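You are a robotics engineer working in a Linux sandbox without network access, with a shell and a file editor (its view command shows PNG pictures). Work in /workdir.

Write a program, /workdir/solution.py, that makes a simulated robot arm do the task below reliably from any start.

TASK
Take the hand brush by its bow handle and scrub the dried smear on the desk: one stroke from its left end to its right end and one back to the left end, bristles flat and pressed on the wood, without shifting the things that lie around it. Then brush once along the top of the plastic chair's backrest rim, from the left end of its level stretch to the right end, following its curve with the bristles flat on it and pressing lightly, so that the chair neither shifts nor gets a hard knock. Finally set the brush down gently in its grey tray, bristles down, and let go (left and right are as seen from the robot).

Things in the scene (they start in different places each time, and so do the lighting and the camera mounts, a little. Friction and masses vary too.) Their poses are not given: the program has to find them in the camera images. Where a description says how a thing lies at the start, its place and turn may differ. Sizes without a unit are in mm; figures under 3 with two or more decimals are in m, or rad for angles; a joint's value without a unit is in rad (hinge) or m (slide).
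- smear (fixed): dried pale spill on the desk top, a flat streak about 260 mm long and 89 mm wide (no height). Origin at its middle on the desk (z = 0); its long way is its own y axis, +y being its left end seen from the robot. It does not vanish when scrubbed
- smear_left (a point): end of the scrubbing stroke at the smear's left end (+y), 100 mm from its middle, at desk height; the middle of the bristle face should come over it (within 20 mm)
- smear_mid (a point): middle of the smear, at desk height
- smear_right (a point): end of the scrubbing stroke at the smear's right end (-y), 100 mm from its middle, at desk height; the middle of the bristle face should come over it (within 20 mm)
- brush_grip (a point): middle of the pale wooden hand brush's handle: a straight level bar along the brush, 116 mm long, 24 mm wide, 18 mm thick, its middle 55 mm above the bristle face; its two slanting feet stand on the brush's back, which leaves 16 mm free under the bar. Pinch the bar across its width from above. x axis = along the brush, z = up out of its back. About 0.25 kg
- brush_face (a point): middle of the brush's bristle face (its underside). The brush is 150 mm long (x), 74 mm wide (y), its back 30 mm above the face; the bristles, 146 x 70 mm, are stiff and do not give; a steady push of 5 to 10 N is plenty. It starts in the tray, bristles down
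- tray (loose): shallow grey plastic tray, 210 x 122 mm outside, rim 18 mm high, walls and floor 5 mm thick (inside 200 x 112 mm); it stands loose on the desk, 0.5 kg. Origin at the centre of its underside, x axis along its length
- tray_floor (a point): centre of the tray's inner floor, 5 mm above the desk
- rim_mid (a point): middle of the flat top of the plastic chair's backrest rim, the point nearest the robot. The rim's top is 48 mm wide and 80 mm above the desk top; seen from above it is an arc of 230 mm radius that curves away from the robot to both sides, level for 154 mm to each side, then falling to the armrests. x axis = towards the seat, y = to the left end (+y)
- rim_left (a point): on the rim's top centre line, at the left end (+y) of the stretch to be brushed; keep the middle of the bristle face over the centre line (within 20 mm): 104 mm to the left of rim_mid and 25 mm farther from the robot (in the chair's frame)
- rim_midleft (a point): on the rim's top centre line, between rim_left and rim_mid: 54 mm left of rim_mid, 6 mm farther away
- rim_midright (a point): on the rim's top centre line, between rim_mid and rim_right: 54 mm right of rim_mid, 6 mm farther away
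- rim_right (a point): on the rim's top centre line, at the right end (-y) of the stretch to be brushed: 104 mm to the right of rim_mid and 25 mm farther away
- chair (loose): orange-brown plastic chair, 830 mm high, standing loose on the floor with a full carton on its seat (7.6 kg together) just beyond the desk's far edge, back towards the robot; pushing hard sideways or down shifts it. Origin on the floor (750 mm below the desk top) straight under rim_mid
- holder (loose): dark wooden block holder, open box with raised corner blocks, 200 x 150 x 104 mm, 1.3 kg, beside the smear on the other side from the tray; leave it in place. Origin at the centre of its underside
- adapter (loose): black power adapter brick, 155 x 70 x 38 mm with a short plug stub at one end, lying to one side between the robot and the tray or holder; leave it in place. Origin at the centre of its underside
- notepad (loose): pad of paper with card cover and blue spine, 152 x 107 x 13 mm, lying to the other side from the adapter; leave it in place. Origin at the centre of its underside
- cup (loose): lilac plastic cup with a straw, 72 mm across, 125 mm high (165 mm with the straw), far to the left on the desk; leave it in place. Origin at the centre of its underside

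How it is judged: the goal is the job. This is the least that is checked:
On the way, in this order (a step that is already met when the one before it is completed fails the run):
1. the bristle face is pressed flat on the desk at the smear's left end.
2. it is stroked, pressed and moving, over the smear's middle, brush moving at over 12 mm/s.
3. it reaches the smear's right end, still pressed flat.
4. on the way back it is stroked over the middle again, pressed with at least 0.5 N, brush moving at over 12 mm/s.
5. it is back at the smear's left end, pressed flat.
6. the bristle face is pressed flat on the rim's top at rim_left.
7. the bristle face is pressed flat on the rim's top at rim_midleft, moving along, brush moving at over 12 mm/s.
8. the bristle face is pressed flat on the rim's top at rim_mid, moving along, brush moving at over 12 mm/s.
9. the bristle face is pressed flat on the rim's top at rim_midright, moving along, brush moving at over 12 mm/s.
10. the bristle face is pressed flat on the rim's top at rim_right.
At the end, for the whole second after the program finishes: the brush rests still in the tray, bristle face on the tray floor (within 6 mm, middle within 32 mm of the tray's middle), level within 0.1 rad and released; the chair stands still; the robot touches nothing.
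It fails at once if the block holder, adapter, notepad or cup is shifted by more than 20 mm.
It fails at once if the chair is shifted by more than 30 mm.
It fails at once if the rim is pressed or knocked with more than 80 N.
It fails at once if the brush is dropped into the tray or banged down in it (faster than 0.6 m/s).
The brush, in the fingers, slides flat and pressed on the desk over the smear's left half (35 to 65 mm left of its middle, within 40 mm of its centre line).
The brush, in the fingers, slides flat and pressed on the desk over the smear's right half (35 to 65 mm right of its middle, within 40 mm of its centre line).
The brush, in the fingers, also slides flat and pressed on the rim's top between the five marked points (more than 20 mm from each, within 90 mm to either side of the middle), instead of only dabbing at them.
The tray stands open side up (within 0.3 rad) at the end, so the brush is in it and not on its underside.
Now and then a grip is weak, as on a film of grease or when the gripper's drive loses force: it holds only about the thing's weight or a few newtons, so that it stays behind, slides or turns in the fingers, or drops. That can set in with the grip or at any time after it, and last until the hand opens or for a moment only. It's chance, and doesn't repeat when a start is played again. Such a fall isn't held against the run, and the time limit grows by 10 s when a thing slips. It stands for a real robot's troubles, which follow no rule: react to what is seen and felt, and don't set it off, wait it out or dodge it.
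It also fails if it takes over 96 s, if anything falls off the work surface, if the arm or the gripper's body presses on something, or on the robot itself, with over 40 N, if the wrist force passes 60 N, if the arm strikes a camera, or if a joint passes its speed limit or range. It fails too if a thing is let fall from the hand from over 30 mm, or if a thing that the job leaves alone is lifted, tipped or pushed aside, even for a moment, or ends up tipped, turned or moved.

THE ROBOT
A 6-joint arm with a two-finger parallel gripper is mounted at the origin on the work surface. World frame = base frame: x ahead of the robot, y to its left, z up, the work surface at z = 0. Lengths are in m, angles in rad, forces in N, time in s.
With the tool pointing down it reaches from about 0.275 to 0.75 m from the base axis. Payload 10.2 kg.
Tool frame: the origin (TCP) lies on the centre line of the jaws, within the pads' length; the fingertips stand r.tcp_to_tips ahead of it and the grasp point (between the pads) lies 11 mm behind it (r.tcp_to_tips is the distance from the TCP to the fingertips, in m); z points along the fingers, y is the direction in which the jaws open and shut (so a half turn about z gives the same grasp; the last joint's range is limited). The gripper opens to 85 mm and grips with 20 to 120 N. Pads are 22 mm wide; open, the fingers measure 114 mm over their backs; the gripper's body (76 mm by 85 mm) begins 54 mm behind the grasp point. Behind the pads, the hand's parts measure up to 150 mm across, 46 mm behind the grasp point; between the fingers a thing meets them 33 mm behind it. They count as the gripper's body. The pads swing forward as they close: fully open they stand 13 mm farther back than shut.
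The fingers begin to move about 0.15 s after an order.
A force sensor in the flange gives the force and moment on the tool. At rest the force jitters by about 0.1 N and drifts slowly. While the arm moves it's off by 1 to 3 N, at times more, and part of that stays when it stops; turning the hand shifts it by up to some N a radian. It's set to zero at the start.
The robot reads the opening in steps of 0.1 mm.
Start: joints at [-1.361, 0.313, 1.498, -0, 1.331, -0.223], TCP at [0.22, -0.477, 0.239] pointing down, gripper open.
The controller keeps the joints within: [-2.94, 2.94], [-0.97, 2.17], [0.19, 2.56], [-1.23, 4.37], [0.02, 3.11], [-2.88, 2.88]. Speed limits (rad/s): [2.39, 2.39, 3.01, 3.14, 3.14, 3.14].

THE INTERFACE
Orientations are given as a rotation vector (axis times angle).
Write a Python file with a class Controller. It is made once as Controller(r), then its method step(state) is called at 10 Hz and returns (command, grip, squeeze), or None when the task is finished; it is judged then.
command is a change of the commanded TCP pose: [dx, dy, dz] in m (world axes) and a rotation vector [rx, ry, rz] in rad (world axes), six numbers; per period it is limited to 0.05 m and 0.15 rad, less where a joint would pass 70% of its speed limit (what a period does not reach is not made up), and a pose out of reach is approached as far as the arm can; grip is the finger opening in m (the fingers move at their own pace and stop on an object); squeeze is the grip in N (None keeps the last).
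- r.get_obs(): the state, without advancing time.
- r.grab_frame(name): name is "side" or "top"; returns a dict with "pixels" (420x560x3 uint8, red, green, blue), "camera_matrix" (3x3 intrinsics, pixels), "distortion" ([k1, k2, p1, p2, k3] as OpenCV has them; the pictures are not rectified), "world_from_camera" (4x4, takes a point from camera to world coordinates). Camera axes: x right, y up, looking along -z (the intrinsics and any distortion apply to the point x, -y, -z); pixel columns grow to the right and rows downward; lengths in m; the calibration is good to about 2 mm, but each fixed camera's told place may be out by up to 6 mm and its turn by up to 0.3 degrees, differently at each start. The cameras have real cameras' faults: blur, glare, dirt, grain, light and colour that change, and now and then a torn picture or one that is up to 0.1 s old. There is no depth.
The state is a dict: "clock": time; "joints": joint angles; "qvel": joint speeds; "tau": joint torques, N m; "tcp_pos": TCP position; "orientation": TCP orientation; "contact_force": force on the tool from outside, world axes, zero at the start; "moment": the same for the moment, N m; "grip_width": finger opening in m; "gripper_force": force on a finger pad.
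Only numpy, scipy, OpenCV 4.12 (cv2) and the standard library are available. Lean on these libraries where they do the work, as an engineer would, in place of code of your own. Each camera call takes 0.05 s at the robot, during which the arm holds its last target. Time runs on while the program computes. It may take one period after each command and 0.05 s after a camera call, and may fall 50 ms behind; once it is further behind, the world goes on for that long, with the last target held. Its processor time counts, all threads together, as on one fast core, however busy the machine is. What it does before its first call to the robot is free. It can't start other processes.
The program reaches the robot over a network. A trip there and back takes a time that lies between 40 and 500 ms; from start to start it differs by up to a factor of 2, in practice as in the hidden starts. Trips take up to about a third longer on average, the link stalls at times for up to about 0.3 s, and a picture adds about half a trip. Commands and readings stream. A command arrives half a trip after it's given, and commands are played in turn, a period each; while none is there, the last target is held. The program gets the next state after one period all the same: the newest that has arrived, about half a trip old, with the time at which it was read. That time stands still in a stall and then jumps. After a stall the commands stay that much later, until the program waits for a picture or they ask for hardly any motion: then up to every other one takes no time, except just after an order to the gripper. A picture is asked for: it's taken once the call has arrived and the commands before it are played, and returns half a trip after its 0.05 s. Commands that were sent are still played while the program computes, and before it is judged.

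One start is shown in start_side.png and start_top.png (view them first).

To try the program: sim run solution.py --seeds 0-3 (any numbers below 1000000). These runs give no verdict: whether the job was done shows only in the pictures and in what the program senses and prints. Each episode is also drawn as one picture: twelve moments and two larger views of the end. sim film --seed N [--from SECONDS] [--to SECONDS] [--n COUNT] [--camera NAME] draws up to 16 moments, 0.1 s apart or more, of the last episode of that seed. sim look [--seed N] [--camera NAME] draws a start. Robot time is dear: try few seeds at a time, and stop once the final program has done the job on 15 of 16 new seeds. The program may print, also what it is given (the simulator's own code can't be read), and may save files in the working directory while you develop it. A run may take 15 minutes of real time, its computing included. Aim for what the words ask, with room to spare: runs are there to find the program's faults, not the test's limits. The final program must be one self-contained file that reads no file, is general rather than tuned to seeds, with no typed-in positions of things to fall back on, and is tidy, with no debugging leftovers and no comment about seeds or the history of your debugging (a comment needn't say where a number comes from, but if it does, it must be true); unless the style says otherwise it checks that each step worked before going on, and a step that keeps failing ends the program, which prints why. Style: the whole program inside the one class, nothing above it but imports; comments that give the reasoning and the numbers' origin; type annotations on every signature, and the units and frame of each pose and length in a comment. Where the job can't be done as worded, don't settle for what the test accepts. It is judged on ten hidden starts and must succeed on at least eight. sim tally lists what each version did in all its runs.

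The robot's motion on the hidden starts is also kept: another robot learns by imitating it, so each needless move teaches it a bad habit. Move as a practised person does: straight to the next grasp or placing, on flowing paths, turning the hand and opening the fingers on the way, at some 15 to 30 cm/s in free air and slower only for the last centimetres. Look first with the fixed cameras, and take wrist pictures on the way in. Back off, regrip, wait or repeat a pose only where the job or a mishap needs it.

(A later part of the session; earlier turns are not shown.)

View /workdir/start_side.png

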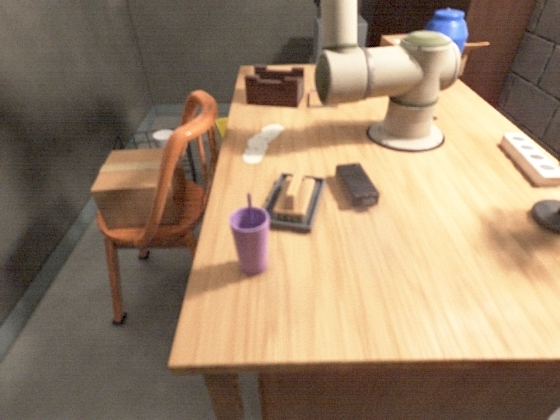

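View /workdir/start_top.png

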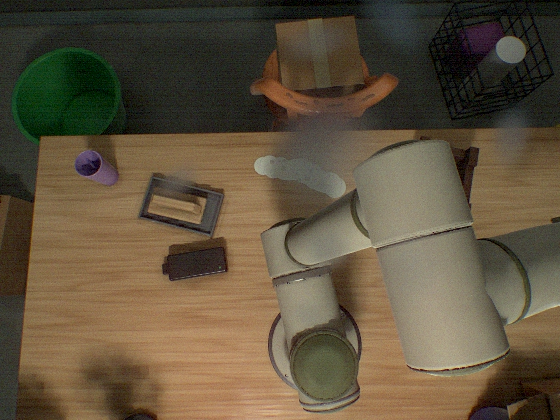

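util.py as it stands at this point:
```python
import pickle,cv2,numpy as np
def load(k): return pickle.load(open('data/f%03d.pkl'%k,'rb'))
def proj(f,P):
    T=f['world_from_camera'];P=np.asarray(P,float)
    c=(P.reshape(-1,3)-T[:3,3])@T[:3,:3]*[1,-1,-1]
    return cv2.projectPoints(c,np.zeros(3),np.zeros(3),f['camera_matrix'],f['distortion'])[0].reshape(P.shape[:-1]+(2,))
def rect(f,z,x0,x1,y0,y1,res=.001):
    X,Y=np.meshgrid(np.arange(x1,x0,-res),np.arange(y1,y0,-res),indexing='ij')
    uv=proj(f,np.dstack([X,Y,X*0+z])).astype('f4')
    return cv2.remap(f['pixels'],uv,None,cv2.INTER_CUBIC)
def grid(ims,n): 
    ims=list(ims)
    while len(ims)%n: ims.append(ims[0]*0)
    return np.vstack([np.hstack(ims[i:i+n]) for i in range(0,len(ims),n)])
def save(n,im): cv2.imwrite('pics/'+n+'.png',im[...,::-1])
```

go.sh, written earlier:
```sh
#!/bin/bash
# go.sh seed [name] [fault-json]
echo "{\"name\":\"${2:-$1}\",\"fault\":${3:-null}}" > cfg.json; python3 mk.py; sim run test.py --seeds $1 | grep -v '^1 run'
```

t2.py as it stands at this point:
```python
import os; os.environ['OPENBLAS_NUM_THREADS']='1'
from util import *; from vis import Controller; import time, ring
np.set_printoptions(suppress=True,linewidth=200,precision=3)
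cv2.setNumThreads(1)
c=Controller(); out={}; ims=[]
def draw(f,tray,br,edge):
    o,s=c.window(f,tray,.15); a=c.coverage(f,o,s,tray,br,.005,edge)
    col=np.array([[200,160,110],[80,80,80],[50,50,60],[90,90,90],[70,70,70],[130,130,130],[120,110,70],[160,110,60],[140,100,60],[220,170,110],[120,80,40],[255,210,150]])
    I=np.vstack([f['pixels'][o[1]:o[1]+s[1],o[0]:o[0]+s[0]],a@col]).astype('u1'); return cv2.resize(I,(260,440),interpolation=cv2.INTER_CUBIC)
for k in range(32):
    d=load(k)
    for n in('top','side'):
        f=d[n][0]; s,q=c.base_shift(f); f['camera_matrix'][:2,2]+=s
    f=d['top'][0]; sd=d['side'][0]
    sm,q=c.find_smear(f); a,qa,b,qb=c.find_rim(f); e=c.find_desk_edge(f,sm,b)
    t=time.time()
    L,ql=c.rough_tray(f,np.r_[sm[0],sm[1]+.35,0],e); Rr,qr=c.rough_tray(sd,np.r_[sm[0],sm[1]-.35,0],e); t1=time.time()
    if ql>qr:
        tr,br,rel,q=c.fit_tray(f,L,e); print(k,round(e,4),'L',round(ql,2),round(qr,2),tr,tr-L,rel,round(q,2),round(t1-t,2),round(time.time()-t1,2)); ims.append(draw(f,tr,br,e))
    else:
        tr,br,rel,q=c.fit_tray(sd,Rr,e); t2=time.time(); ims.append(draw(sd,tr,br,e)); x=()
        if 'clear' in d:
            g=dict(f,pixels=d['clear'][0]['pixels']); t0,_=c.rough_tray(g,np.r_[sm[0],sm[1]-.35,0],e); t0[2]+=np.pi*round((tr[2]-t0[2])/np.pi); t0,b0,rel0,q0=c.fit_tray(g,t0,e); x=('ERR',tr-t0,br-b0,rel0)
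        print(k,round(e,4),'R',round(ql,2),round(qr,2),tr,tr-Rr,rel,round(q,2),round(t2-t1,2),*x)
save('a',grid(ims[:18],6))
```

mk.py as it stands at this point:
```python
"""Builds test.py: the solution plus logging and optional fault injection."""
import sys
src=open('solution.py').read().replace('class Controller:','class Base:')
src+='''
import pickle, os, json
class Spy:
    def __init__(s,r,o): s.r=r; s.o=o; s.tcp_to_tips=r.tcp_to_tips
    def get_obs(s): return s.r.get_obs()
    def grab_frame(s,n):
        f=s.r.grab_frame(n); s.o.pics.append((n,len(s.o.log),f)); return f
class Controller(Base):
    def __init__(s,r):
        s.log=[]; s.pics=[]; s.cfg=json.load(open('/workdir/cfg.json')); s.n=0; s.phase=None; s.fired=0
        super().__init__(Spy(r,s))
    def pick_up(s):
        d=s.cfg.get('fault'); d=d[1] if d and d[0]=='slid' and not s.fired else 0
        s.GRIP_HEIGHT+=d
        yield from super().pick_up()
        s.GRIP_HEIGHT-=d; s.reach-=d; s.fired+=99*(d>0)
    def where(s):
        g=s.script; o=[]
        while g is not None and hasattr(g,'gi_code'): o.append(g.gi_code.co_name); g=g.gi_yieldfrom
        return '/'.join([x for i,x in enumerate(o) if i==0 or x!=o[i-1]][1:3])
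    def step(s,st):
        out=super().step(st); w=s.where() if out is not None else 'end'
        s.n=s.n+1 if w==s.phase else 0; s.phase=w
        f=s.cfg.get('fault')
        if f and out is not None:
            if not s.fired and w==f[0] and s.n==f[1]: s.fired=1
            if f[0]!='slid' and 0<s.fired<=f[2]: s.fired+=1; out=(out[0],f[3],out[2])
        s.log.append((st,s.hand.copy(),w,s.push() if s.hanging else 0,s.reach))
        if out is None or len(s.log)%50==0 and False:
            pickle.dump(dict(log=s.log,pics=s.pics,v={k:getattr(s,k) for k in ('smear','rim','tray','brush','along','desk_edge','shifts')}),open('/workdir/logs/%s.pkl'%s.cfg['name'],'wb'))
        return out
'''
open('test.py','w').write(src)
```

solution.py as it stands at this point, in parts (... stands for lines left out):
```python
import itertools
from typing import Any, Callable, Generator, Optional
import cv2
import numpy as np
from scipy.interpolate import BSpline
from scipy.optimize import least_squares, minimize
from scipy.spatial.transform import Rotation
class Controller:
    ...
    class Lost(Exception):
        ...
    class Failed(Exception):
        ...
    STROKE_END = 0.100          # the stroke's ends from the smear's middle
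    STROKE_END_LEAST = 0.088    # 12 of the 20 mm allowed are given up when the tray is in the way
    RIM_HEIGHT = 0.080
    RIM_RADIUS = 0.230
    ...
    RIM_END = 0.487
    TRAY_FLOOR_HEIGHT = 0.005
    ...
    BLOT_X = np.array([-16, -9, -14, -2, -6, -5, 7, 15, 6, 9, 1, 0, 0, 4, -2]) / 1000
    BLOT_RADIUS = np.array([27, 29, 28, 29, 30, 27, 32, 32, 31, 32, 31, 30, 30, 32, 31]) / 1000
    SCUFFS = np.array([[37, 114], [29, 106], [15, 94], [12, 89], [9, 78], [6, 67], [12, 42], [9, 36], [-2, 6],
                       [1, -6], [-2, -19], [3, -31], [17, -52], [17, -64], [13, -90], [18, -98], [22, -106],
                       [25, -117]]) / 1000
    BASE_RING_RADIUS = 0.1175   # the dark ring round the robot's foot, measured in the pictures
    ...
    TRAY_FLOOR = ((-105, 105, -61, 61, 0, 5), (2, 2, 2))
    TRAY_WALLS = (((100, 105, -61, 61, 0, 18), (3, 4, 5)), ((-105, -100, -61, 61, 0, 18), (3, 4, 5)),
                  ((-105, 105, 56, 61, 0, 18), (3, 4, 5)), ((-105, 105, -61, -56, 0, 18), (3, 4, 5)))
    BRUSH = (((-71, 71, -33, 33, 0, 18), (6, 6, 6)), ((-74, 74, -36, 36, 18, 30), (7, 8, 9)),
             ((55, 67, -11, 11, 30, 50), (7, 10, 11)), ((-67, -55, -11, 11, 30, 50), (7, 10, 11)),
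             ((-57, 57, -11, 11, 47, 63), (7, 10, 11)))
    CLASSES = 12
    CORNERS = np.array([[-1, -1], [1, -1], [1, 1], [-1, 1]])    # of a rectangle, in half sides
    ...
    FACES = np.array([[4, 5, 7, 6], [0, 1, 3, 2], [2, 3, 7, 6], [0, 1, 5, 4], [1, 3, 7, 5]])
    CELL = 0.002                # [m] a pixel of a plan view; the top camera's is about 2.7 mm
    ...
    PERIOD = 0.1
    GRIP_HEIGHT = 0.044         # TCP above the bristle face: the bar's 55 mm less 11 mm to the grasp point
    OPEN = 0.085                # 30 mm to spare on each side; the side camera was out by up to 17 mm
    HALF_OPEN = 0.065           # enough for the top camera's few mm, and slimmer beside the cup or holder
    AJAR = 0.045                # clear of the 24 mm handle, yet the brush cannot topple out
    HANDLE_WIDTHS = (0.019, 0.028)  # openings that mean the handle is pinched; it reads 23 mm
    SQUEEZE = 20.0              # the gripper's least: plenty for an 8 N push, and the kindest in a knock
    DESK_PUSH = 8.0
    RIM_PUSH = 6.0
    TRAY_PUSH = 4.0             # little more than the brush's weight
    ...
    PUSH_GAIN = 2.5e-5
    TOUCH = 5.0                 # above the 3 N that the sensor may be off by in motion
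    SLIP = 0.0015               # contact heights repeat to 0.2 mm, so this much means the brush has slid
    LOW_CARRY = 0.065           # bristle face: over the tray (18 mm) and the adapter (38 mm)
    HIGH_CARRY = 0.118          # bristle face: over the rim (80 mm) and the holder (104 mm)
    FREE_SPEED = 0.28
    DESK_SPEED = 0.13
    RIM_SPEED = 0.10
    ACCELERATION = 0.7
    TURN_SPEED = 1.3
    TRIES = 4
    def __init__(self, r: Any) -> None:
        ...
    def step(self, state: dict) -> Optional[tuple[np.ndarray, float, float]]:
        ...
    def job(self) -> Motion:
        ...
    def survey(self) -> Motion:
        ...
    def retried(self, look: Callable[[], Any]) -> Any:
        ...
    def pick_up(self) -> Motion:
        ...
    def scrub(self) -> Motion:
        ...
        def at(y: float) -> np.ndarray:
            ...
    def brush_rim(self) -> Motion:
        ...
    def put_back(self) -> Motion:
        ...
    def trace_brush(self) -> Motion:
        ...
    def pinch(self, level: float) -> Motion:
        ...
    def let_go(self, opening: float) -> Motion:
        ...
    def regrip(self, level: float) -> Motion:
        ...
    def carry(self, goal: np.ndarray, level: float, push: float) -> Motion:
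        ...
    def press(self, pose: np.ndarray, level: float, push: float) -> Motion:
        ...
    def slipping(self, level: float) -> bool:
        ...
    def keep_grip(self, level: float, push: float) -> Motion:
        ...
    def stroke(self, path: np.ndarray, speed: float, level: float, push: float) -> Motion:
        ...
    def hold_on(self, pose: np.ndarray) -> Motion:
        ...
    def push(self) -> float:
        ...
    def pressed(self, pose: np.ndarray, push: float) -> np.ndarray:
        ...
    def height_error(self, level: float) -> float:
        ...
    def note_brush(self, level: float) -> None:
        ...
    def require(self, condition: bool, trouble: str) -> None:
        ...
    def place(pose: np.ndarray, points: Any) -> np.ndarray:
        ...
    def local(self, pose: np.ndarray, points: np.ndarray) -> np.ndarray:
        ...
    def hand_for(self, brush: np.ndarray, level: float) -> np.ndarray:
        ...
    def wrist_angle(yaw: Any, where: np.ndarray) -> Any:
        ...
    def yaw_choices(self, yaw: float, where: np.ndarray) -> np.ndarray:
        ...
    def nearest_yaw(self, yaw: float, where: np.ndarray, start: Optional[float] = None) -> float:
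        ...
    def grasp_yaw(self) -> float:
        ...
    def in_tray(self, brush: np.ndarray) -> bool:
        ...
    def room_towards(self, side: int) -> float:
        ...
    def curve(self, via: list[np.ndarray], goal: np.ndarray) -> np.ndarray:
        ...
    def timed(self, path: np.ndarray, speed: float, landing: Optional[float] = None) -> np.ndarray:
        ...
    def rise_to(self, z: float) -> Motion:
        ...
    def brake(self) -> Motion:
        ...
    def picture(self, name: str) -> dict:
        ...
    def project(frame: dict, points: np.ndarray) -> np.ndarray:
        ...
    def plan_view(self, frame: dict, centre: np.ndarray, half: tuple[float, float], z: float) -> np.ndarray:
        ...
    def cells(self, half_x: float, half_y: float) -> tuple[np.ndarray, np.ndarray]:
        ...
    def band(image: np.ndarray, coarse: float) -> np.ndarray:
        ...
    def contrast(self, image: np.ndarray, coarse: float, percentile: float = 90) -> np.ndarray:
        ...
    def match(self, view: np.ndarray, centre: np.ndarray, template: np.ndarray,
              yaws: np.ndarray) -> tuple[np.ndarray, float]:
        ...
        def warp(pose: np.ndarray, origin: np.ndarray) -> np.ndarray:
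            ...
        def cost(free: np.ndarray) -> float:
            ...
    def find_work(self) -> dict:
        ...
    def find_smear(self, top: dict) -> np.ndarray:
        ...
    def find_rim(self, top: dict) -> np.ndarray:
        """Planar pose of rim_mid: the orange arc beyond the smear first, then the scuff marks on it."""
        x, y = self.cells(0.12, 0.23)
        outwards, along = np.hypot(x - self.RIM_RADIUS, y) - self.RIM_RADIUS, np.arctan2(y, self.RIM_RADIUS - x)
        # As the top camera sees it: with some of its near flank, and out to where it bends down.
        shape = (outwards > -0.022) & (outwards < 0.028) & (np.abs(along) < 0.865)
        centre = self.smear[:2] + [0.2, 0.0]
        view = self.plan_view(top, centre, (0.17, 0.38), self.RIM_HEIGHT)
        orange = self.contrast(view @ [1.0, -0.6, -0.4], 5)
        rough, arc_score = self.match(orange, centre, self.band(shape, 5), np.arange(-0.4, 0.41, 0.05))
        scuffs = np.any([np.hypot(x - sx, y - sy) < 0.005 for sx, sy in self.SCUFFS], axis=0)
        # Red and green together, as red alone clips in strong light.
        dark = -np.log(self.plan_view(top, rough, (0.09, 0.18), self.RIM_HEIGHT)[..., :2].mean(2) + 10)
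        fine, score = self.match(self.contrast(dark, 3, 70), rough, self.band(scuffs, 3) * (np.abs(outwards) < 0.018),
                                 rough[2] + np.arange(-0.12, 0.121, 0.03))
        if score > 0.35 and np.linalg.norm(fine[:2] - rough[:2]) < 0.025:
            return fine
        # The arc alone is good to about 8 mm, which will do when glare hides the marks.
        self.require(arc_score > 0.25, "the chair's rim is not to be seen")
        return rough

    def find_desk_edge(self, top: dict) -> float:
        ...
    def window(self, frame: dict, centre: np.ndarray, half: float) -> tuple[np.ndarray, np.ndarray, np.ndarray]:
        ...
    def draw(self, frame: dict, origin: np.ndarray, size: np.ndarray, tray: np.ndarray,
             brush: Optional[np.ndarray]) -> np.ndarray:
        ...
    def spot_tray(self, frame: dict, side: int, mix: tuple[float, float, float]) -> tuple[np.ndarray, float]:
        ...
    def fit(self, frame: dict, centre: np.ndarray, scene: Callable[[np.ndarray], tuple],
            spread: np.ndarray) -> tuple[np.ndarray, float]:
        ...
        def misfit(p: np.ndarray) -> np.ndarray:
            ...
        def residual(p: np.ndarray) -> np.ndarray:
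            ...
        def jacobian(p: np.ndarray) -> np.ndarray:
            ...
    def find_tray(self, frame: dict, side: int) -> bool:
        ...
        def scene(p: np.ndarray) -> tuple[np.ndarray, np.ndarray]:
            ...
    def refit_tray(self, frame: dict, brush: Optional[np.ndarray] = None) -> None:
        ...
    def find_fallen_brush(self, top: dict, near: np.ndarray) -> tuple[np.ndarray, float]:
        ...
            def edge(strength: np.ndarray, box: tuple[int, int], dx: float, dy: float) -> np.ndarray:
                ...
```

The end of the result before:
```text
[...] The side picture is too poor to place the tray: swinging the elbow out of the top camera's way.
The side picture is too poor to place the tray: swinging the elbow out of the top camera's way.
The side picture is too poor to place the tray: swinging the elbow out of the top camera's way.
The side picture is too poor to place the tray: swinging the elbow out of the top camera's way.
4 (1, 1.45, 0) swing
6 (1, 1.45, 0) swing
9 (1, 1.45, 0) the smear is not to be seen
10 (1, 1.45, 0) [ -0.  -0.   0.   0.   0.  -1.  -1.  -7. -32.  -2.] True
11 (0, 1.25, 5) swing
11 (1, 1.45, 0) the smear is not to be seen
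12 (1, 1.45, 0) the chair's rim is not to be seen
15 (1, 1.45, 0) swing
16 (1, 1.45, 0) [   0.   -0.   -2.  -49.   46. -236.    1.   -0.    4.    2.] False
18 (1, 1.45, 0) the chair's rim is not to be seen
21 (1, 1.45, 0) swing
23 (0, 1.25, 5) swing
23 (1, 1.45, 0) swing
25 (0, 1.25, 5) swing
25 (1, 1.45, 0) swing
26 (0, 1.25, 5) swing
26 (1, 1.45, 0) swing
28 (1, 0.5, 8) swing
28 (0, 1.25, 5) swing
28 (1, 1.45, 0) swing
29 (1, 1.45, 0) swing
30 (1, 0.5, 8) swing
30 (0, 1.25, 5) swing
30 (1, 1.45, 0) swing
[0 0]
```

```bash
cd /workdir; cat > feat2.py <<'E'
import os; os.environ['OPENBLAS_NUM_THREADS']='1'
from util import *; from multiprocessing import Pool
np.set_printoptions(suppress=True,linewidth=220,precision=2)
src=open('solution.py').read()
def mk(e):
    s=src.replace("view @ [1.0, -0.6, -0.4], 5)",e).replace("        if score > 0.35 and np","        self.dbg=(arc_score,score,rough)\n        if score > 0.35 and np"); g={}; exec(s,g); return g['Controller']
def one(e):
    c=mk(e)(None); c0=mk("view @ [1.0, -0.6, -0.4], 5)")(None); bad=[]; S=[]
    for k in range(32):
        d=load(k); c.smear=c0.smear=c0.find_smear(d['top'][0]); t=c0.find_rim(d['top'][0])
        for i,g,n in ((0,1,0),(1,1,0),(1,.5,8),(0,1.25,5),(1,1.45,0)):
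            f=dict(d['top'][i]); f['pixels']=(f['pixels']*float(g)+np.random.randn(420,560,3)*n).clip(0,255).astype('u1')
            try: p=c.find_rim(f)
            except c.Failed: bad.append((k,g,'none')); continue
            if np.hypot(*(p-t)[:2])>.006: bad.append((k,g,np.array(c.dbg[:2]),round(np.hypot(*(p-t)[:2]),3)))
            if g==1: S.append((*c.dbg[:2],1000*np.hypot(*(c.dbg[2]-t)[:2])))
    return e,np.min(S,0),np.max(S,0),bad
for r in Pool(4).map(one,["view @ [1.0, -0.6, -0.4], 5)","view @ [1.0, -0.3, -0.7], 5)","view @ [1.0, 0, -1], 5)","view @ [1.0, -0.4, -0.3], 5)","view @ [1.0, -0.6, -0.4], 8)","view @ [1.0, -0.3, -0.4], 8)","view @ [1.0, -0.2, -0.3], 5)","view @ [1.0, -0.3, -0.7], 8)"]): print(*r)
E
python3 feat2.py
```

```text
view @ [1.0, -0.6, -0.4], 5) [0.31 0.5  0.97] [ 0.57  0.64 16.91] [(9, 1.45, 'none'), (12, 1.45, 'none'), (16, 1.45, array([0.28, 0.31]), np.float64(0.067)), (18, 1.45, 'none')]
view @ [1.0, -0.3, -0.7], 5) [0.34 0.5  0.88] [ 0.56  0.64 16.9 ] [(9, 1.45, 'none'), (16, 1.45, array([0.25, 0.31]), np.float64(0.061)), (18, 1.45, 'none')]
view @ [1.0, 0, -1], 5) [0.36 0.5  0.79] [ 0.56  0.65 16.9 ] [(16, 1.45, 'none'), (18, 1.45, 'none')]
view @ [1.0, -0.4, -0.3], 5) [0.38 0.5  0.98] [ 0.56  0.64 16.9 ] [(9, 1.45, 'none'), (18, 1.45, 'none')]
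view @ [1.0, -0.6, -0.4], 8) [0.31 0.49 0.98] [ 0.57  0.64 16.9 ] [(9, 1.45, array([0.27, 0.27]), np.float64(0.048)), (16, 1.45, array([0.31, 0.31]), np.float64(0.063)), (18, 1.45, 'none'), (23, 1.45, 'none')]
view @ [1.0, -0.3, -0.4], 8) [0.39 0.5  1.05] [ 0.58  0.65 16.9 ] [(9, 1.45, array([0.28, 0.27]), np.float64(0.047)), (18, 1.45, 'none')]
view @ [1.0, -0.2, -0.3], 5) [0.4  0.5  1.03] [ 0.56  0.65 16.92] []
view @ [1.0, -0.3, -0.7], 8) [0.34 0.5  1.04] [ 0.57  0.64 16.87] [(9, 1.45, array([0.26, 0.27]), np.float64(0.048)), (16, 1.45, array([0.27, 0.3 ]), np.float64(0.061)), (18, 1.45, 'none')]
```

```bash
cd /workdir; python3 - <<'E'
s=open('solution.py').read()
s=s.replace("        orange = self.contrast(view @ [1.0, -0.6, -0.4], 5)","        # Redder than floor and carton, and lighter than the slats below it.\n        orange = self.contrast(view @ [1.0, -0.2, -0.3], 5)")
s=s.replace("# The arc alone is good to about 8 mm, which will do when glare hides the marks.","# The arc alone was out by up to 17 mm, mostly along itself, which will do when glare hides the marks.")
s=s.replace("arc_score > 0.25, \"the chair's rim is not to be seen\")","arc_score > 0.3, \"the chair's rim is not to be seen\")   # true matches scored 0.4 and more")
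open('solution.py','w').write(s)
m=open('mk.py').read()
m=m.replace("    def where(s):","""    def find_tray(s,f,side):
        if (s.cfg.get('fault') or [0])[0]=='swing' and f['world_from_camera'][2,3]<.8: return False
        return super().find_tray(f,side)
    def room_towards(s,side):
        return .065 if side==1 and (s.cfg.get('fault') or [0])[0]=='crowd' else super().room_towards(side)
    def where(s):""")
open('mk.py','w').write(m)
E
./go.sh 2 t1 '["swing",-1,0,0]'; ./go.sh 7 t2 '["crowd",-1,0,0]'; ./go.sh 3 s2 '["slid",0.010]'; awk 'length>120' solution.py; cat solution.py | sed -n 1,470p
```

```text
seed 2: ran (27.88 s, 0.44 s of it while the program computed)
  peaks (forces smoothed over 0.04 s; joint_speed as a share of its limit): {'wrist_N': 7.65, 'joint_speed': 0.33}
  printed:
    The side picture is too poor to place the tray: swinging the elbow out of the top camera's way.
    Done: smear scrubbed, rim brushed, brush in its tray.
seed 2 drawn, picture: /workdir/pics/film_66_2.png
seed 7: ran (27.32 s, 0.46 s of it while the program computed)
  peaks (forces smoothed over 0.04 s; joint_speed as a share of its limit): {'wrist_N': 9.55, 'joint_speed': 0.45}
  printed:
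    The tray lies at the smear's very end: the brush may have to nudge it aside.
    Done: smear scrubbed, rim brushed, brush in its tray.
seed 7 drawn, picture: /workdir/pics/film_67_7.png
seed 3: ran (27.85 s, 0.38 s of it while the program computed)
  peaks (forces smoothed over 0.04 s; joint_speed as a share of its limit): {'wrist_N': 54.3, 'joint_speed': 0.29}
  printed:
    The brush is slipping in the fingers: gripping again.
    Done: smear scrubbed, rim brushed, brush in its tray.
seed 3 drawn, picture: /workdir/pics/film_68_3.png
        yield from self.timed(self.curve([np.r_[self.hand[:2], self.hand[2] + 0.05], np.r_[self.hand[:2], 0.22]], aside),
        """How far [m] from the smear's middle the brush can go to the left (1) or right (-1), 4 mm clear of the tray."""
        ray_from_cell = np.diag([1.0, -1.0, -1.0]) @ pose[:3, :3].T @ np.c_[self.CELL * np.eye(3, 2), corner - pose[:3, 3]]
            return -float((cv2.warpAffine(view, matrix, size, flags=cv2.INTER_LINEAR | cv2.WARP_INVERSE_MAP) * template).sum())
        boxes = np.array([self.place(pose, np.array(list(itertools.product(box[:2], box[2:4], box[4:]))) / 1000 + [0, 0, z])
        area = np.array([[near, -0.2, 0.01], [near, 0.2, 0.01], [far, 0.2, 0.01], [far, -0.2, 0.01]]) + [0, centre[1], 0]
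import itertools
from typing import Any, Callable, Generator, Optional

import cv2
import numpy as np
from scipy.interpolate import BSpline
from scipy.optimize import least_squares, minimize
from scipy.spatial.transform import Rotation


class Controller:
    """Scrub the smear with the hand brush, brush along the chair's rim, put the brush back in its tray.

    Lengths are in m, angles in rad, forces in N and times in s, in the world frame, unless noted.
    A planar pose is (x, y, yaw) of a thing's own frame. A hand pose is (x, y, z, yaw) of the TCP, with the
    tool pointing down and its x axis, which lies along the held brush, at that yaw.

    The job is one generator that yields the hand pose for each period. The brush is held across both
    strokes: its 150 mm then cover the smear's width, it overhangs the stroke's ends by only 37 mm, and
    the drag pushes the handle against a pad instead of along the pads.
    """

    class Lost(Exception):
        """The brush is no longer between the fingers."""

    class Failed(Exception):
        """The job cannot go on; the text says why."""

    Motion = Generator[np.ndarray, None, None]

    # ---- The things. Lengths [m] in each thing's own frame; from the task unless noted.
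    STROKE_END = 0.100          # the stroke's ends from the smear's middle
    STROKE_END_LEAST = 0.088    # 12 of the 20 mm allowed are given up when the tray is in the way
    RIM_HEIGHT = 0.080
    RIM_RADIUS = 0.230
    # [rad of arc] The brush's middle goes 4 mm past rim_left and rim_right (0.47), so that the
    # bristles reach to within 10 mm of the ends of the level stretch.
    RIM_END = 0.487
    TRAY_FLOOR_HEIGHT = 0.005
    # Measured in averaged top pictures: the smear is 15 round blots, 15 mm apart along its y axis, and
    # the rim bears scuff marks (x, y from rim_mid), which tell where along the plain arc its middle is.
    BLOT_X = np.array([-16, -9, -14, -2, -6, -5, 7, 15, 6, 9, 1, 0, 0, 4, -2]) / 1000
    BLOT_RADIUS = np.array([27, 29, 28, 29, 30, 27, 32, 32, 31, 32, 31, 30, 30, 32, 31]) / 1000
    SCUFFS = np.array([[37, 114], [29, 106], [15, 94], [12, 89], [9, 78], [6, 67], [12, 42], [9, 36], [-2, 6],
                       [1, -6], [-2, -19], [3, -31], [17, -52], [17, -64], [13, -90], [18, -98], [22, -106],
                       [25, -117]]) / 1000
    BASE_RING_RADIUS = 0.1175   # the dark ring round the robot's foot, measured in the pictures
    # Boxes (x0, x1, y0, y1, z0, z1) [mm] with a colour class for their x faces, y faces and top. The
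    # brush's are 1 to 2 mm undersize for its rounded edges. Class 0 is the desk, 1 the floor beyond it.
    TRAY_FLOOR = ((-105, 105, -61, 61, 0, 5), (2, 2, 2))
    TRAY_WALLS = (((100, 105, -61, 61, 0, 18), (3, 4, 5)), ((-105, -100, -61, 61, 0, 18), (3, 4, 5)),
                  ((-105, 105, 56, 61, 0, 18), (3, 4, 5)), ((-105, 105, -61, -56, 0, 18), (3, 4, 5)))
    BRUSH = (((-71, 71, -33, 33, 0, 18), (6, 6, 6)), ((-74, 74, -36, 36, 18, 30), (7, 8, 9)),
             ((55, 67, -11, 11, 30, 50), (7, 10, 11)), ((-67, -55, -11, 11, 30, 50), (7, 10, 11)),
             ((-57, 57, -11, 11, 47, 63), (7, 10, 11)))
    CLASSES = 12
    CORNERS = np.array([[-1, -1], [1, -1], [1, 1], [-1, 1]])    # of a rectangle, in half sides
    # Corners of a box's +x, -x, +y, -y and top faces, numbered as itertools.product lists them.
    FACES = np.array([[4, 5, 7, 6], [0, 1, 3, 2], [2, 3, 7, 6], [0, 1, 5, 4], [1, 3, 7, 5]])
    CELL = 0.002                # [m] a pixel of a plan view; the top camera's is about 2.7 mm

    # ---- The hand and its motion.
    PERIOD = 0.1
    GRIP_HEIGHT = 0.044         # TCP above the bristle face: the bar's 55 mm less 11 mm to the grasp point
    OPEN = 0.085                # 30 mm to spare on each side; the side camera was out by up to 17 mm
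    HALF_OPEN = 0.065           # enough for the top camera's few mm, and slimmer beside the cup or holder
    AJAR = 0.045                # clear of the 24 mm handle, yet the brush cannot topple out
    HANDLE_WIDTHS = (0.019, 0.028)  # openings that mean the handle is pinched; it reads 23 mm
    SQUEEZE = 20.0              # the gripper's least: plenty for an 8 N push, and the kindest in a knock
    DESK_PUSH = 8.0
    RIM_PUSH = 6.0
    TRAY_PUSH = 4.0             # little more than the brush's weight
    # [m/N a period] The arm gives 0.1 mm/N (measured), so a quarter of the error goes each period:
    # steady with the two or three periods that a command takes to show in the readings.
    PUSH_GAIN = 2.5e-5
    TOUCH = 5.0                 # above the 3 N that the sensor may be off by in motion
    SLIP = 0.0015               # contact heights repeat to 0.2 mm, so this much means the brush has slid
    LOW_CARRY = 0.065           # bristle face: over the tray (18 mm) and the adapter (38 mm)
    HIGH_CARRY = 0.118          # bristle face: over the rim (80 mm) and the holder (104 mm)
    FREE_SPEED = 0.28
    DESK_SPEED = 0.13
    RIM_SPEED = 0.10
    ACCELERATION = 0.7
    TURN_SPEED = 1.3
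    TRIES = 4

    def __init__(self, r: Any) -> None:
        cv2.setNumThreads(1)
        self.r = r
        self.state: dict = {}
        self.fresh = True                       # the state is newer than the one before (no stall)
        self.hand = np.zeros(4)                 # commanded hand pose
        self.last_move = np.zeros(4)            # its change in the last period
        self.opening = self.OPEN
        self.holding = False
        self.loose = False                      # the grip is in doubt: land slowly and grip afresh
        self.reach = self.GRIP_HEIGHT           # TCP above the bristle face in the present grip
        self.along = 0.0                        # the brush's middle from the TCP, along the tool's x axis
        self.grasp_axis = np.zeros(2)           # that axis in the world when the brush was picked up
        self.hanging: list[float] = []          # vertical force readings with the brush in the air
        self.shifts: dict[str, np.ndarray] = {}  # [pixels] each camera's mounting error
        self.smear = self.rim = self.tray = self.brush = np.zeros(3)   # planar poses
        self.brush_level = self.TRAY_FLOOR_HEIGHT   # height of what the brush stands or last stood on
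        self.brush_known = True                 # False once the fingers have missed it or upset it
        self.brush_askew = False                # it has fallen on the tray's wall, so its height is a guess
        self.desk_edge = 0.0                    # world x of the desk's far edge
        self.seen_from_afar = False             # tray and brush have been placed by the side camera only
        self.script = self.job()

    def step(self, state: dict) -> Optional[tuple[np.ndarray, float, float]]:
        self.fresh = state["clock"] > self.state.get("clock", -1.0)
        self.state = state
        try:
            pose = next(self.script)
        except StopIteration:
            return None
        except self.Failed as why:
            print(f"Stopped: {why}.")
            return None
        self.last_move, self.hand = pose - self.hand, pose
        return np.r_[self.last_move[:3], 0.0, 0.0, self.last_move[3]], self.opening, self.SQUEEZE

    # ------------------------------------------------------------------ the job

    def job(self) -> Motion:
        yield from self.survey()
        for name, task in (("scrub the smear", self.scrub), ("brush the rim", self.brush_rim),
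                           ("put the brush back", self.put_back)):
            for _ in range(self.TRIES):
                try:
                    if not self.holding:
                        yield from self.pick_up()
                    yield from task()
                    break
                except self.Lost as why:
                    print(f"While trying to {name}: {why}.")
                    yield from self.trace_brush()
                    if task == self.put_back and self.in_tray(self.brush):
                        break
            else:
                raise self.Failed(f"could not {name} in {self.TRIES} tries")
        print("Done: smear scrubbed, rim brushed, brush in its tray.")

    def survey(self) -> Motion:
        """Find everything, as a rule without moving from where the arm starts."""
        top = self.retried(self.find_work)
        self.state = self.r.get_obs()
        x_axis = Rotation.from_rotvec(self.state["orientation"]).as_matrix()[:, 0]
        self.hand = np.r_[self.state["tcp_pos"], np.arctan2(x_axis[1], x_axis[0])]
        # The elbow hides the desk's right part from above, so a tray there takes the side camera.
        if self.find_tray(top, 1):
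            self.opening = self.HALF_OPEN
            return
        self.seen_from_afar = self.find_tray(self.picture("side"), -1)
        if self.seen_from_afar:
            return
        print("The side picture is too poor to place the tray: swinging the elbow out of the top camera's way.")
        self.opening = self.HALF_OPEN
        swing = [np.r_[self.place(np.array([0.0, 0.0, turn]), self.hand[:3]), self.hand[3] + turn]
                 for turn in np.linspace(0, -0.7, 50)]
        yield from self.timed(np.array(swing), self.FREE_SPEED)
        self.retried(lambda: self.require(any(self.find_tray(self.picture("top"), side) for side in (-1, 1)),
                                          "the tray with the brush is not to be seen"))

    def retried(self, look: Callable[[], Any]) -> Any:
        """Pictures are spoilt now and then, so a look that fails is repeated."""
        for _ in range(self.TRIES - 1):
            try:
                return look()
            except self.Failed:
                continue
        return look()

    def pick_up(self) -> Motion:
        """Come down on the handle with open fingers and pinch it."""
        goal = np.r_[self.brush[:2], self.brush_level + self.GRIP_HEIGHT, self.grasp_yaw()]
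        above = goal[:3] + [0, 0, np.clip(self.hand[2] - goal[2], 0.05, 0.085)]
        via = [above, goal[:3] + [0, 0, 0.035]]
        if np.linalg.norm(goal[:2] - self.hand[:2]) > 0.4:
            # A long way bows outwards, off the base, and keeps its height while the holder may be below.
            middle = (self.hand[:2] + goal[:2]) / 2
            via.insert(0, np.r_[middle * max(1.0, 0.47 / np.linalg.norm(middle)), max(self.hand[2], above[2])])
        idle = self.state["contact_force"][2]
        for pose in self.timed(self.curve(via, goal), self.FREE_SPEED, landing=0.06):
            yield pose
            if pose[2] < above[2] and self.state["contact_force"][2] - idle > 12.0:
                self.brush_known = False
                raise self.Lost("the fingers met something on the way down")
        yield from self.pinch(self.brush_level)
        self.along, self.loose = 0.0, self.brush_askew
        self.grasp_axis = np.array([np.cos(goal[3]), np.sin(goal[3])])

    def scrub(self) -> Motion:
        """Left end, right end and back, pressed on the desk."""
        yaw = self.nearest_yaw(self.smear[2], self.smear)

        def at(y: float) -> np.ndarray:
            """Hand pose with the bristle face on the desk, y [m] to the left of the smear's middle."""
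            return self.hand_for(np.r_[self.place(self.smear, [0.0, y]), yaw], 0.0)

        landing = min(self.room_towards(1), self.STROKE_END)
        yield from self.carry(at(landing), 0.0, self.DESK_PUSH)
        yield from self.keep_grip(0.0, self.DESK_PUSH)
        if self.seen_from_afar:
            # The top camera now sees the tray. What the side camera was out by, it was out by for the
            # brush as well; the jaws have put that right across the handle, but not along it.
            before = self.tray
            self.refit_tray(self.picture("top"))
            self.along = float((self.tray - before)[:2] @ self.grasp_axis)
            self.seen_from_afar = False
        rooms = self.room_towards(1), self.room_towards(-1)
        left, right = np.clip(rooms, self.STROKE_END_LEAST, self.STROKE_END)
        crowded = min(rooms) < self.STROKE_END_LEAST
        if crowded:
            print("The tray lies at the smear's very end: the brush may have to nudge it aside.")
        for y in (left, -right, left):
            if np.linalg.norm(at(y)[:2] - self.hand[:2]) > 0.006:
                yield from self.stroke(np.linspace(self.hand, at(y), 100), self.DESK_SPEED, 0.0, self.DESK_PUSH)
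        if crowded:
            # The arm now hides the left of the desk from above.
            self.refit_tray(self.picture("side" if self.tray[1] > self.smear[1] else "top"))

    def brush_rim(self) -> Motion:
        """One stroke from left to right along the arc, the brush pointing at the arc's centre."""
        arc = np.linspace(self.RIM_END, -self.RIM_END, 100)
        line = self.place(self.rim, self.RIM_RADIUS * np.c_[1 - np.cos(arc), np.sin(arc)])
        yaws = self.nearest_yaw(self.rim[2], self.rim) - arc
        path = np.array([self.hand_for(pose, self.RIM_HEIGHT) for pose in np.c_[line, yaws]])
        yield from self.carry(path[0], self.RIM_HEIGHT, self.RIM_PUSH)
        yield from self.keep_grip(self.RIM_HEIGHT, self.RIM_PUSH)
        yield from self.stroke(path, self.RIM_SPEED, self.RIM_HEIGHT, self.RIM_PUSH)

    def put_back(self) -> Motion:
        """Stand the brush in the middle of the tray, let go and lift the hand clear."""
        level = self.TRAY_FLOOR_HEIGHT
        goal = self.hand_for(np.r_[self.tray[:2], self.nearest_yaw(self.tray[2], self.tray)], level)
        yield from self.carry(goal, level, self.TRAY_PUSH)
        # The floor is 5 mm above the desk and 13 mm below the tray's rim, so the height tells it is inside.
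        seated = abs(self.height_error(level)) < 2 * self.SLIP
        yield from self.let_go(self.HALF_OPEN)
        if not seated:
            self.brush_known = False
            raise self.Lost("the brush came to rest at an unexpected height")
        yield from self.rise_to(self.hand[2] + 0.07)

    def trace_brush(self) -> Motion:
        """After a loss: get the open hand clear and learn where the brush now is."""
        last_held = self.state["tcp_pos"][:2].copy()    # [m, world]
        self.holding, self.opening = False, self.HALF_OPEN
        yield from self.brake()
        stayed = self.brush_known and np.linalg.norm(last_held - self.brush[:2]) < 0.015 + abs(self.along)
        if stayed and not self.brush_askew:
            # It slid out straight above the place it was leaving or landing on, so it stands there.
            yield from self.rise_to(self.brush_level + self.GRIP_HEIGHT + 0.05)
            yield from self.let_go(self.OPEN)
            return
        # Drawn in and swung this far to the left of a place, the arm no longer hides it from above.
        swing = 0.75
        bearing = np.arctan2(last_held[1], last_held[0]) + swing
        aside = np.array([0.42 * np.cos(bearing), 0.42 * np.sin(bearing), 0.22, self.hand[3] + swing])
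        yield from self.timed(self.curve([np.r_[self.hand[:2], self.hand[2] + 0.05], np.r_[self.hand[:2], 0.22]], aside),
                              self.FREE_SPEED)
        for _ in range(self.TRIES):
            top = self.picture("top")
            self.brush, score = self.find_fallen_brush(top, last_held)
            if score > 0.55:    # brushes scored 0.7 and more, the bare desk about 0.4
                break
        else:
            raise self.Failed("the brush is not to be seen standing on the desk")
        if np.arctan2(self.tray[1], self.tray[0]) < bearing - 0.4:
            # The tray is in view too, and the brush may have knocked it.
            self.refit_tray(top, self.brush)
        self.seen_from_afar, self.brush_known = False, True
        rectangles = [((1000 * pose[0], 1000 * pose[1]), size, np.degrees(pose[2]))     # [mm, degrees]
                      for pose, size in ((self.tray, (210, 122)), (self.brush, (146, 70)))]
        on_tray = cv2.rotatedRectangleIntersection(*rectangles)[0] != cv2.INTERSECT_NONE
        self.brush_askew = on_tray and not self.in_tray(self.brush)
        # Askew, its middle is between 0 and 18 mm up; gripping for 14 mm catches the bar in all cases.
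        self.brush_level = 0.014 if self.brush_askew else self.TRAY_FLOOR_HEIGHT if on_tray else 0.0

    # ------------------------------------------------------------------ handling the brush

    def pinch(self, level: float) -> Motion:
        """Close on the handle of the brush, which stands at height `level`, until the pads bear fully."""
        for _ in range(self.TRIES):
            self.opening = 0.0
            width, firm, readings = self.state["grip_width"], False, 0
            while not firm and readings < 16:   # closing shows in the readings within 1 s
                yield self.hand
                if self.fresh:
                    before, width, readings = width, self.state["grip_width"], readings + 1
                    firm = self.state["gripper_force"] > 0.7 * self.SQUEEZE and abs(width - before) < 0.001
            if not self.HANDLE_WIDTHS[0] < width < self.HANDLE_WIDTHS[1]:
                self.brush_known = False
                raise self.Lost(f"the fingers closed to {width * 1000:.0f} mm, not on the handle")
            if firm:
                self.holding, self.loose = True, False
                self.reach = self.state["tcp_pos"][2] - level
                return
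            print("The pads bear only weakly: gripping again.")
            yield from self.let_go(self.AJAR)
        raise self.Failed("the gripper gives no force")

    def let_go(self, opening: float) -> Motion:
        """Open to `opening` [m] and wait until each pad is 5 mm off the handle."""
        self.holding, self.opening = False, opening
        for _ in range(20):
            if self.state["grip_width"] > 0.034:
                return
            yield self.hand
        raise self.Failed("the fingers do not open")

    def regrip(self, level: float) -> Motion:
        """With the brush on a surface at height `level`: let it settle flat and take it afresh."""
        print("The brush is slipping in the fingers: gripping again.")
        yield from self.let_go(self.AJAR)
        goal = np.r_[self.hand[:2], level + self.GRIP_HEIGHT, self.hand[3]]
        yield from np.linspace(self.hand, goal, 2 + int(abs(goal[2] - self.hand[2]) / 0.005))[1:]
        yield from self.pinch(level)

    def carry(self, goal: np.ndarray, level: float, push: float) -> Motion:
        """Lift the brush, take it to the hand pose `goal` and press it on the surface at height `level`."""
        start = self.hand
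        # High wherever the rim is near; otherwise low, so that a brush that slips has little way to fall.
        from_rim, to_rim = self.brush_level == self.RIM_HEIGHT, level == self.RIM_HEIGHT
        height = self.reach + (self.HIGH_CARRY if from_rim or to_rim else self.LOW_CARRY)
        end_height = self.reach + (self.HIGH_CARRY if to_rim else self.LOW_CARRY + level)
        # Straight up at first: should the brush stay behind, the fingertips clear its bar after 28 mm.
        via = [start[:3] + [0, 0, 0.028], np.r_[start[:2], height]]
        if from_rim and not to_rim:
            # Cross the gap between chair and desk at once instead of travelling along it.
            via.append(np.r_[self.desk_edge - 0.08, 0.7 * start[1] + 0.3 * goal[1], height])
        via += [np.r_[goal[:2], end_height], goal[:3] + [0, 0, 0.018]]
        self.hanging = []
        for pose in self.timed(self.curve(via, goal), self.FREE_SPEED, landing=0.02):
            yield from self.hold_on(pose)
            if self.hanging or self.state["tcp_pos"][2] > start[2] + 0.01:
                self.hanging.append(self.state["contact_force"][2])
            if len(self.hanging) > 2 and np.linalg.norm(pose[:2] - goal[:2]) < 0.002:
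                if level != self.TRAY_FLOOR_HEIGHT:     # a fall into the tray is to be checked by eye
                    self.note_brush(level)
                # A brush that has slid hangs up to 27 mm lower before it drops, and so touches early.
                if self.push() > self.TOUCH or (self.loose and pose[2] < goal[2] + 0.04):
                    break
        yield from self.press(np.r_[goal[:2], self.hand[2], goal[3]], level, push)

    def press(self, pose: np.ndarray, level: float, push: float) -> Motion:
        """From the hand pose `pose`, feel for the surface at height `level` and build up the push.
        Also returns when the brush bears on something at another height; the caller deals with that."""
        good = free = 0
        for _ in range(80):
            error = self.height_error(level)
            if error < 2 * self.SLIP:
                # If the surface is not felt where it should be, feel on faster than the force loop would.
                free = free + self.fresh if self.push() < 1.5 else 0
                pose = self.pressed(pose, push) - [0, 0, 0.0003 * (free > 6) * self.fresh, 0]
                bears = abs(self.push() - push) < 0.4 * push or (error < -2 * self.SLIP and self.push() > 1.5)
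            else:
                # Still high. On a touch, take back the commands that were on their way; else sink at 12 mm/s.
                bears = self.push() > self.TOUCH
                sunk = min(self.hand[2], max(self.hand[2] - 0.0012, level + self.reach))
                pose = np.r_[pose[:2], self.state["tcp_pos"][2] - 0.0008 if bears else sunk, pose[3]]
            good = good + self.fresh if bears else 0
            if good >= 2:
                return
            self.require(error > -0.014, "the brush finds no surface where one was seen")
            yield from self.hold_on(pose)
        raise self.Failed("the push does not settle")

    def slipping(self, level: float) -> bool:
        return self.loose or abs(self.height_error(level)) > self.SLIP

    def keep_grip(self, level: float, push: float) -> Motion:
        """Regrip on the surface at height `level` for as long as the brush does not sit firm and flat."""
        for _ in range(self.TRIES):
            if not self.slipping(level):
                return
            yield from self.regrip(level)
            yield from self.press(self.hand, level, push)
        raise self.Failed("the brush keeps slipping in the fingers")

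    def stroke(self, path: np.ndarray, speed: float, level: float, push: float) -> Motion:
        """Slide along the hand poses `path`, pressed on the surface at height `level`."""
        for _ in range(self.TRIES):
            light = 0
            for pose in self.timed(path, speed):
                yield from self.hold_on(self.pressed(pose, push))
                self.note_brush(level)
                light = light + self.fresh if self.push() < 1.0 else 0
                self.require(light < 8, "the bristles have lost the surface")
                if self.slipping(level):
                    break
            else:
                return
            yield from self.keep_grip(level, push)
            path = path[np.argmin(np.linalg.norm(path[:, :2] - self.hand[:2], axis=1)):]
            if len(path) < 3:
                return
        raise self.Failed("the brush keeps slipping in the fingers")

    def hold_on(self, pose: np.ndarray) -> Motion:
        """One period with the brush in the hand, watching the grip."""
        yield pose
        if self.state["grip_width"] < self.HANDLE_WIDTHS[0]:
            raise self.Lost("the brush slipped out of the fingers")
        self.loose |= (self.state["gripper_force"] < 0.5 * self.SQUEEZE
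                       or self.state["grip_width"] > self.HANDLE_WIDTHS[1])

    def push(self) -> float:
        """Force [N] of the bristles on the surface. The median of the last readings in the air is the zero:
        it holds the brush's weight and the sensor's present offset, and little of the accelerations."""
        return self.state["contact_force"][2] - float(np.median(self.hanging[-20:]))

    def pressed(self, pose: np.ndarray, push: float) -> np.ndarray:
        """The hand pose `pose` at the height that brings the force nearer to `push`."""
        change = np.clip(self.PUSH_GAIN * (self.push() - push), -0.0004, 0.001) * self.fresh
        return np.r_[pose[:2], self.hand[2] + change, pose[3]]

    def height_error(self, level: float) -> float:
        """How far [m] the hand is above where it should be with the bristles flat at height `level`."""
        return self.state["tcp_pos"][2] - self.reach - level

    def note_brush(self, level: float) -> None:
        """Remember that the brush stands under the hand, on the surface at height `level`."""
        self.brush = np.r_[self.place(self.hand[[0, 1, 3]], [self.along, 0.0]), self.hand[3]]
        self.brush_level, self.brush_askew = level, False

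    def require(self, condition: bool, trouble: str) -> None:
        if not condition:
            raise self.Failed(trouble)

    # ------------------------------------------------------------------ paths

    @staticmethod
    def place(pose: np.ndarray, points: Any) -> np.ndarray:
        """Take points (..., 2 or 3) [m] from the frame of a planar pose into the world."""
        placed = np.array(points, float)
        c, s = np.cos(pose[2]), np.sin(pose[2])
        placed[..., :2] = placed[..., :2] @ np.array([[c, s], [-s, c]]) + pose[:2]
        return placed

    def local(self, pose: np.ndarray, points: np.ndarray) -> np.ndarray:
        """Take world points (..., 2) [m] into the frame of a planar pose."""
        return self.place(np.array([0.0, 0.0, -pose[2]]), points - pose[:2])

    def hand_for(self, brush: np.ndarray, level: float) -> np.ndarray:
        """Hand pose that puts the held brush at the planar pose `brush`, its face at height `level`."""
        return np.r_[self.place(brush, [-self.along, 0.0]), level + self.reach, brush[2]]

    @staticmethod
    def wrist_angle(yaw: Any, where: np.ndarray) -> Any:
        """The last joint's angle with the hand at `yaw` over the world point `where`. The 0.116 m are
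        the TCP's offset from the plane of the arm, worked out from the start pose."""
        base = np.arctan2(where[1], where[0]) - np.arcsin(0.116 / np.hypot(where[0], where[1]))
        return base + np.pi / 2 - yaw

    def yaw_choices(self, yaw: float, where: np.ndarray) -> np.ndarray:
        """The brush is the same either way round: all such yaws that the last joint allows at `where`."""
        yaws = yaw + np.pi * np.arange(-3, 4)
        return yaws[np.abs(self.wrist_angle(yaws, where)) < 2.7]

    def nearest_yaw(self, yaw: float, where: np.ndarray, start: Optional[float] = None) -> float:
        """Of these, the least turn from `start` (the hand's yaw if none is given)."""
        yaws = self.yaw_choices(yaw, where)
        return float(yaws[np.argmin(np.abs(yaws - (self.hand[3] if start is None else start)))])

    def grasp_yaw(self) -> float:
        """The way round that takes the least turning to reach the brush and then the smear."""
        return float(min(self.yaw_choices(self.brush[2], self.brush), key=lambda yaw: abs(yaw - self.hand[3])
                         + abs(yaw - self.nearest_yaw(self.smear[2], self.smear, yaw))))
```

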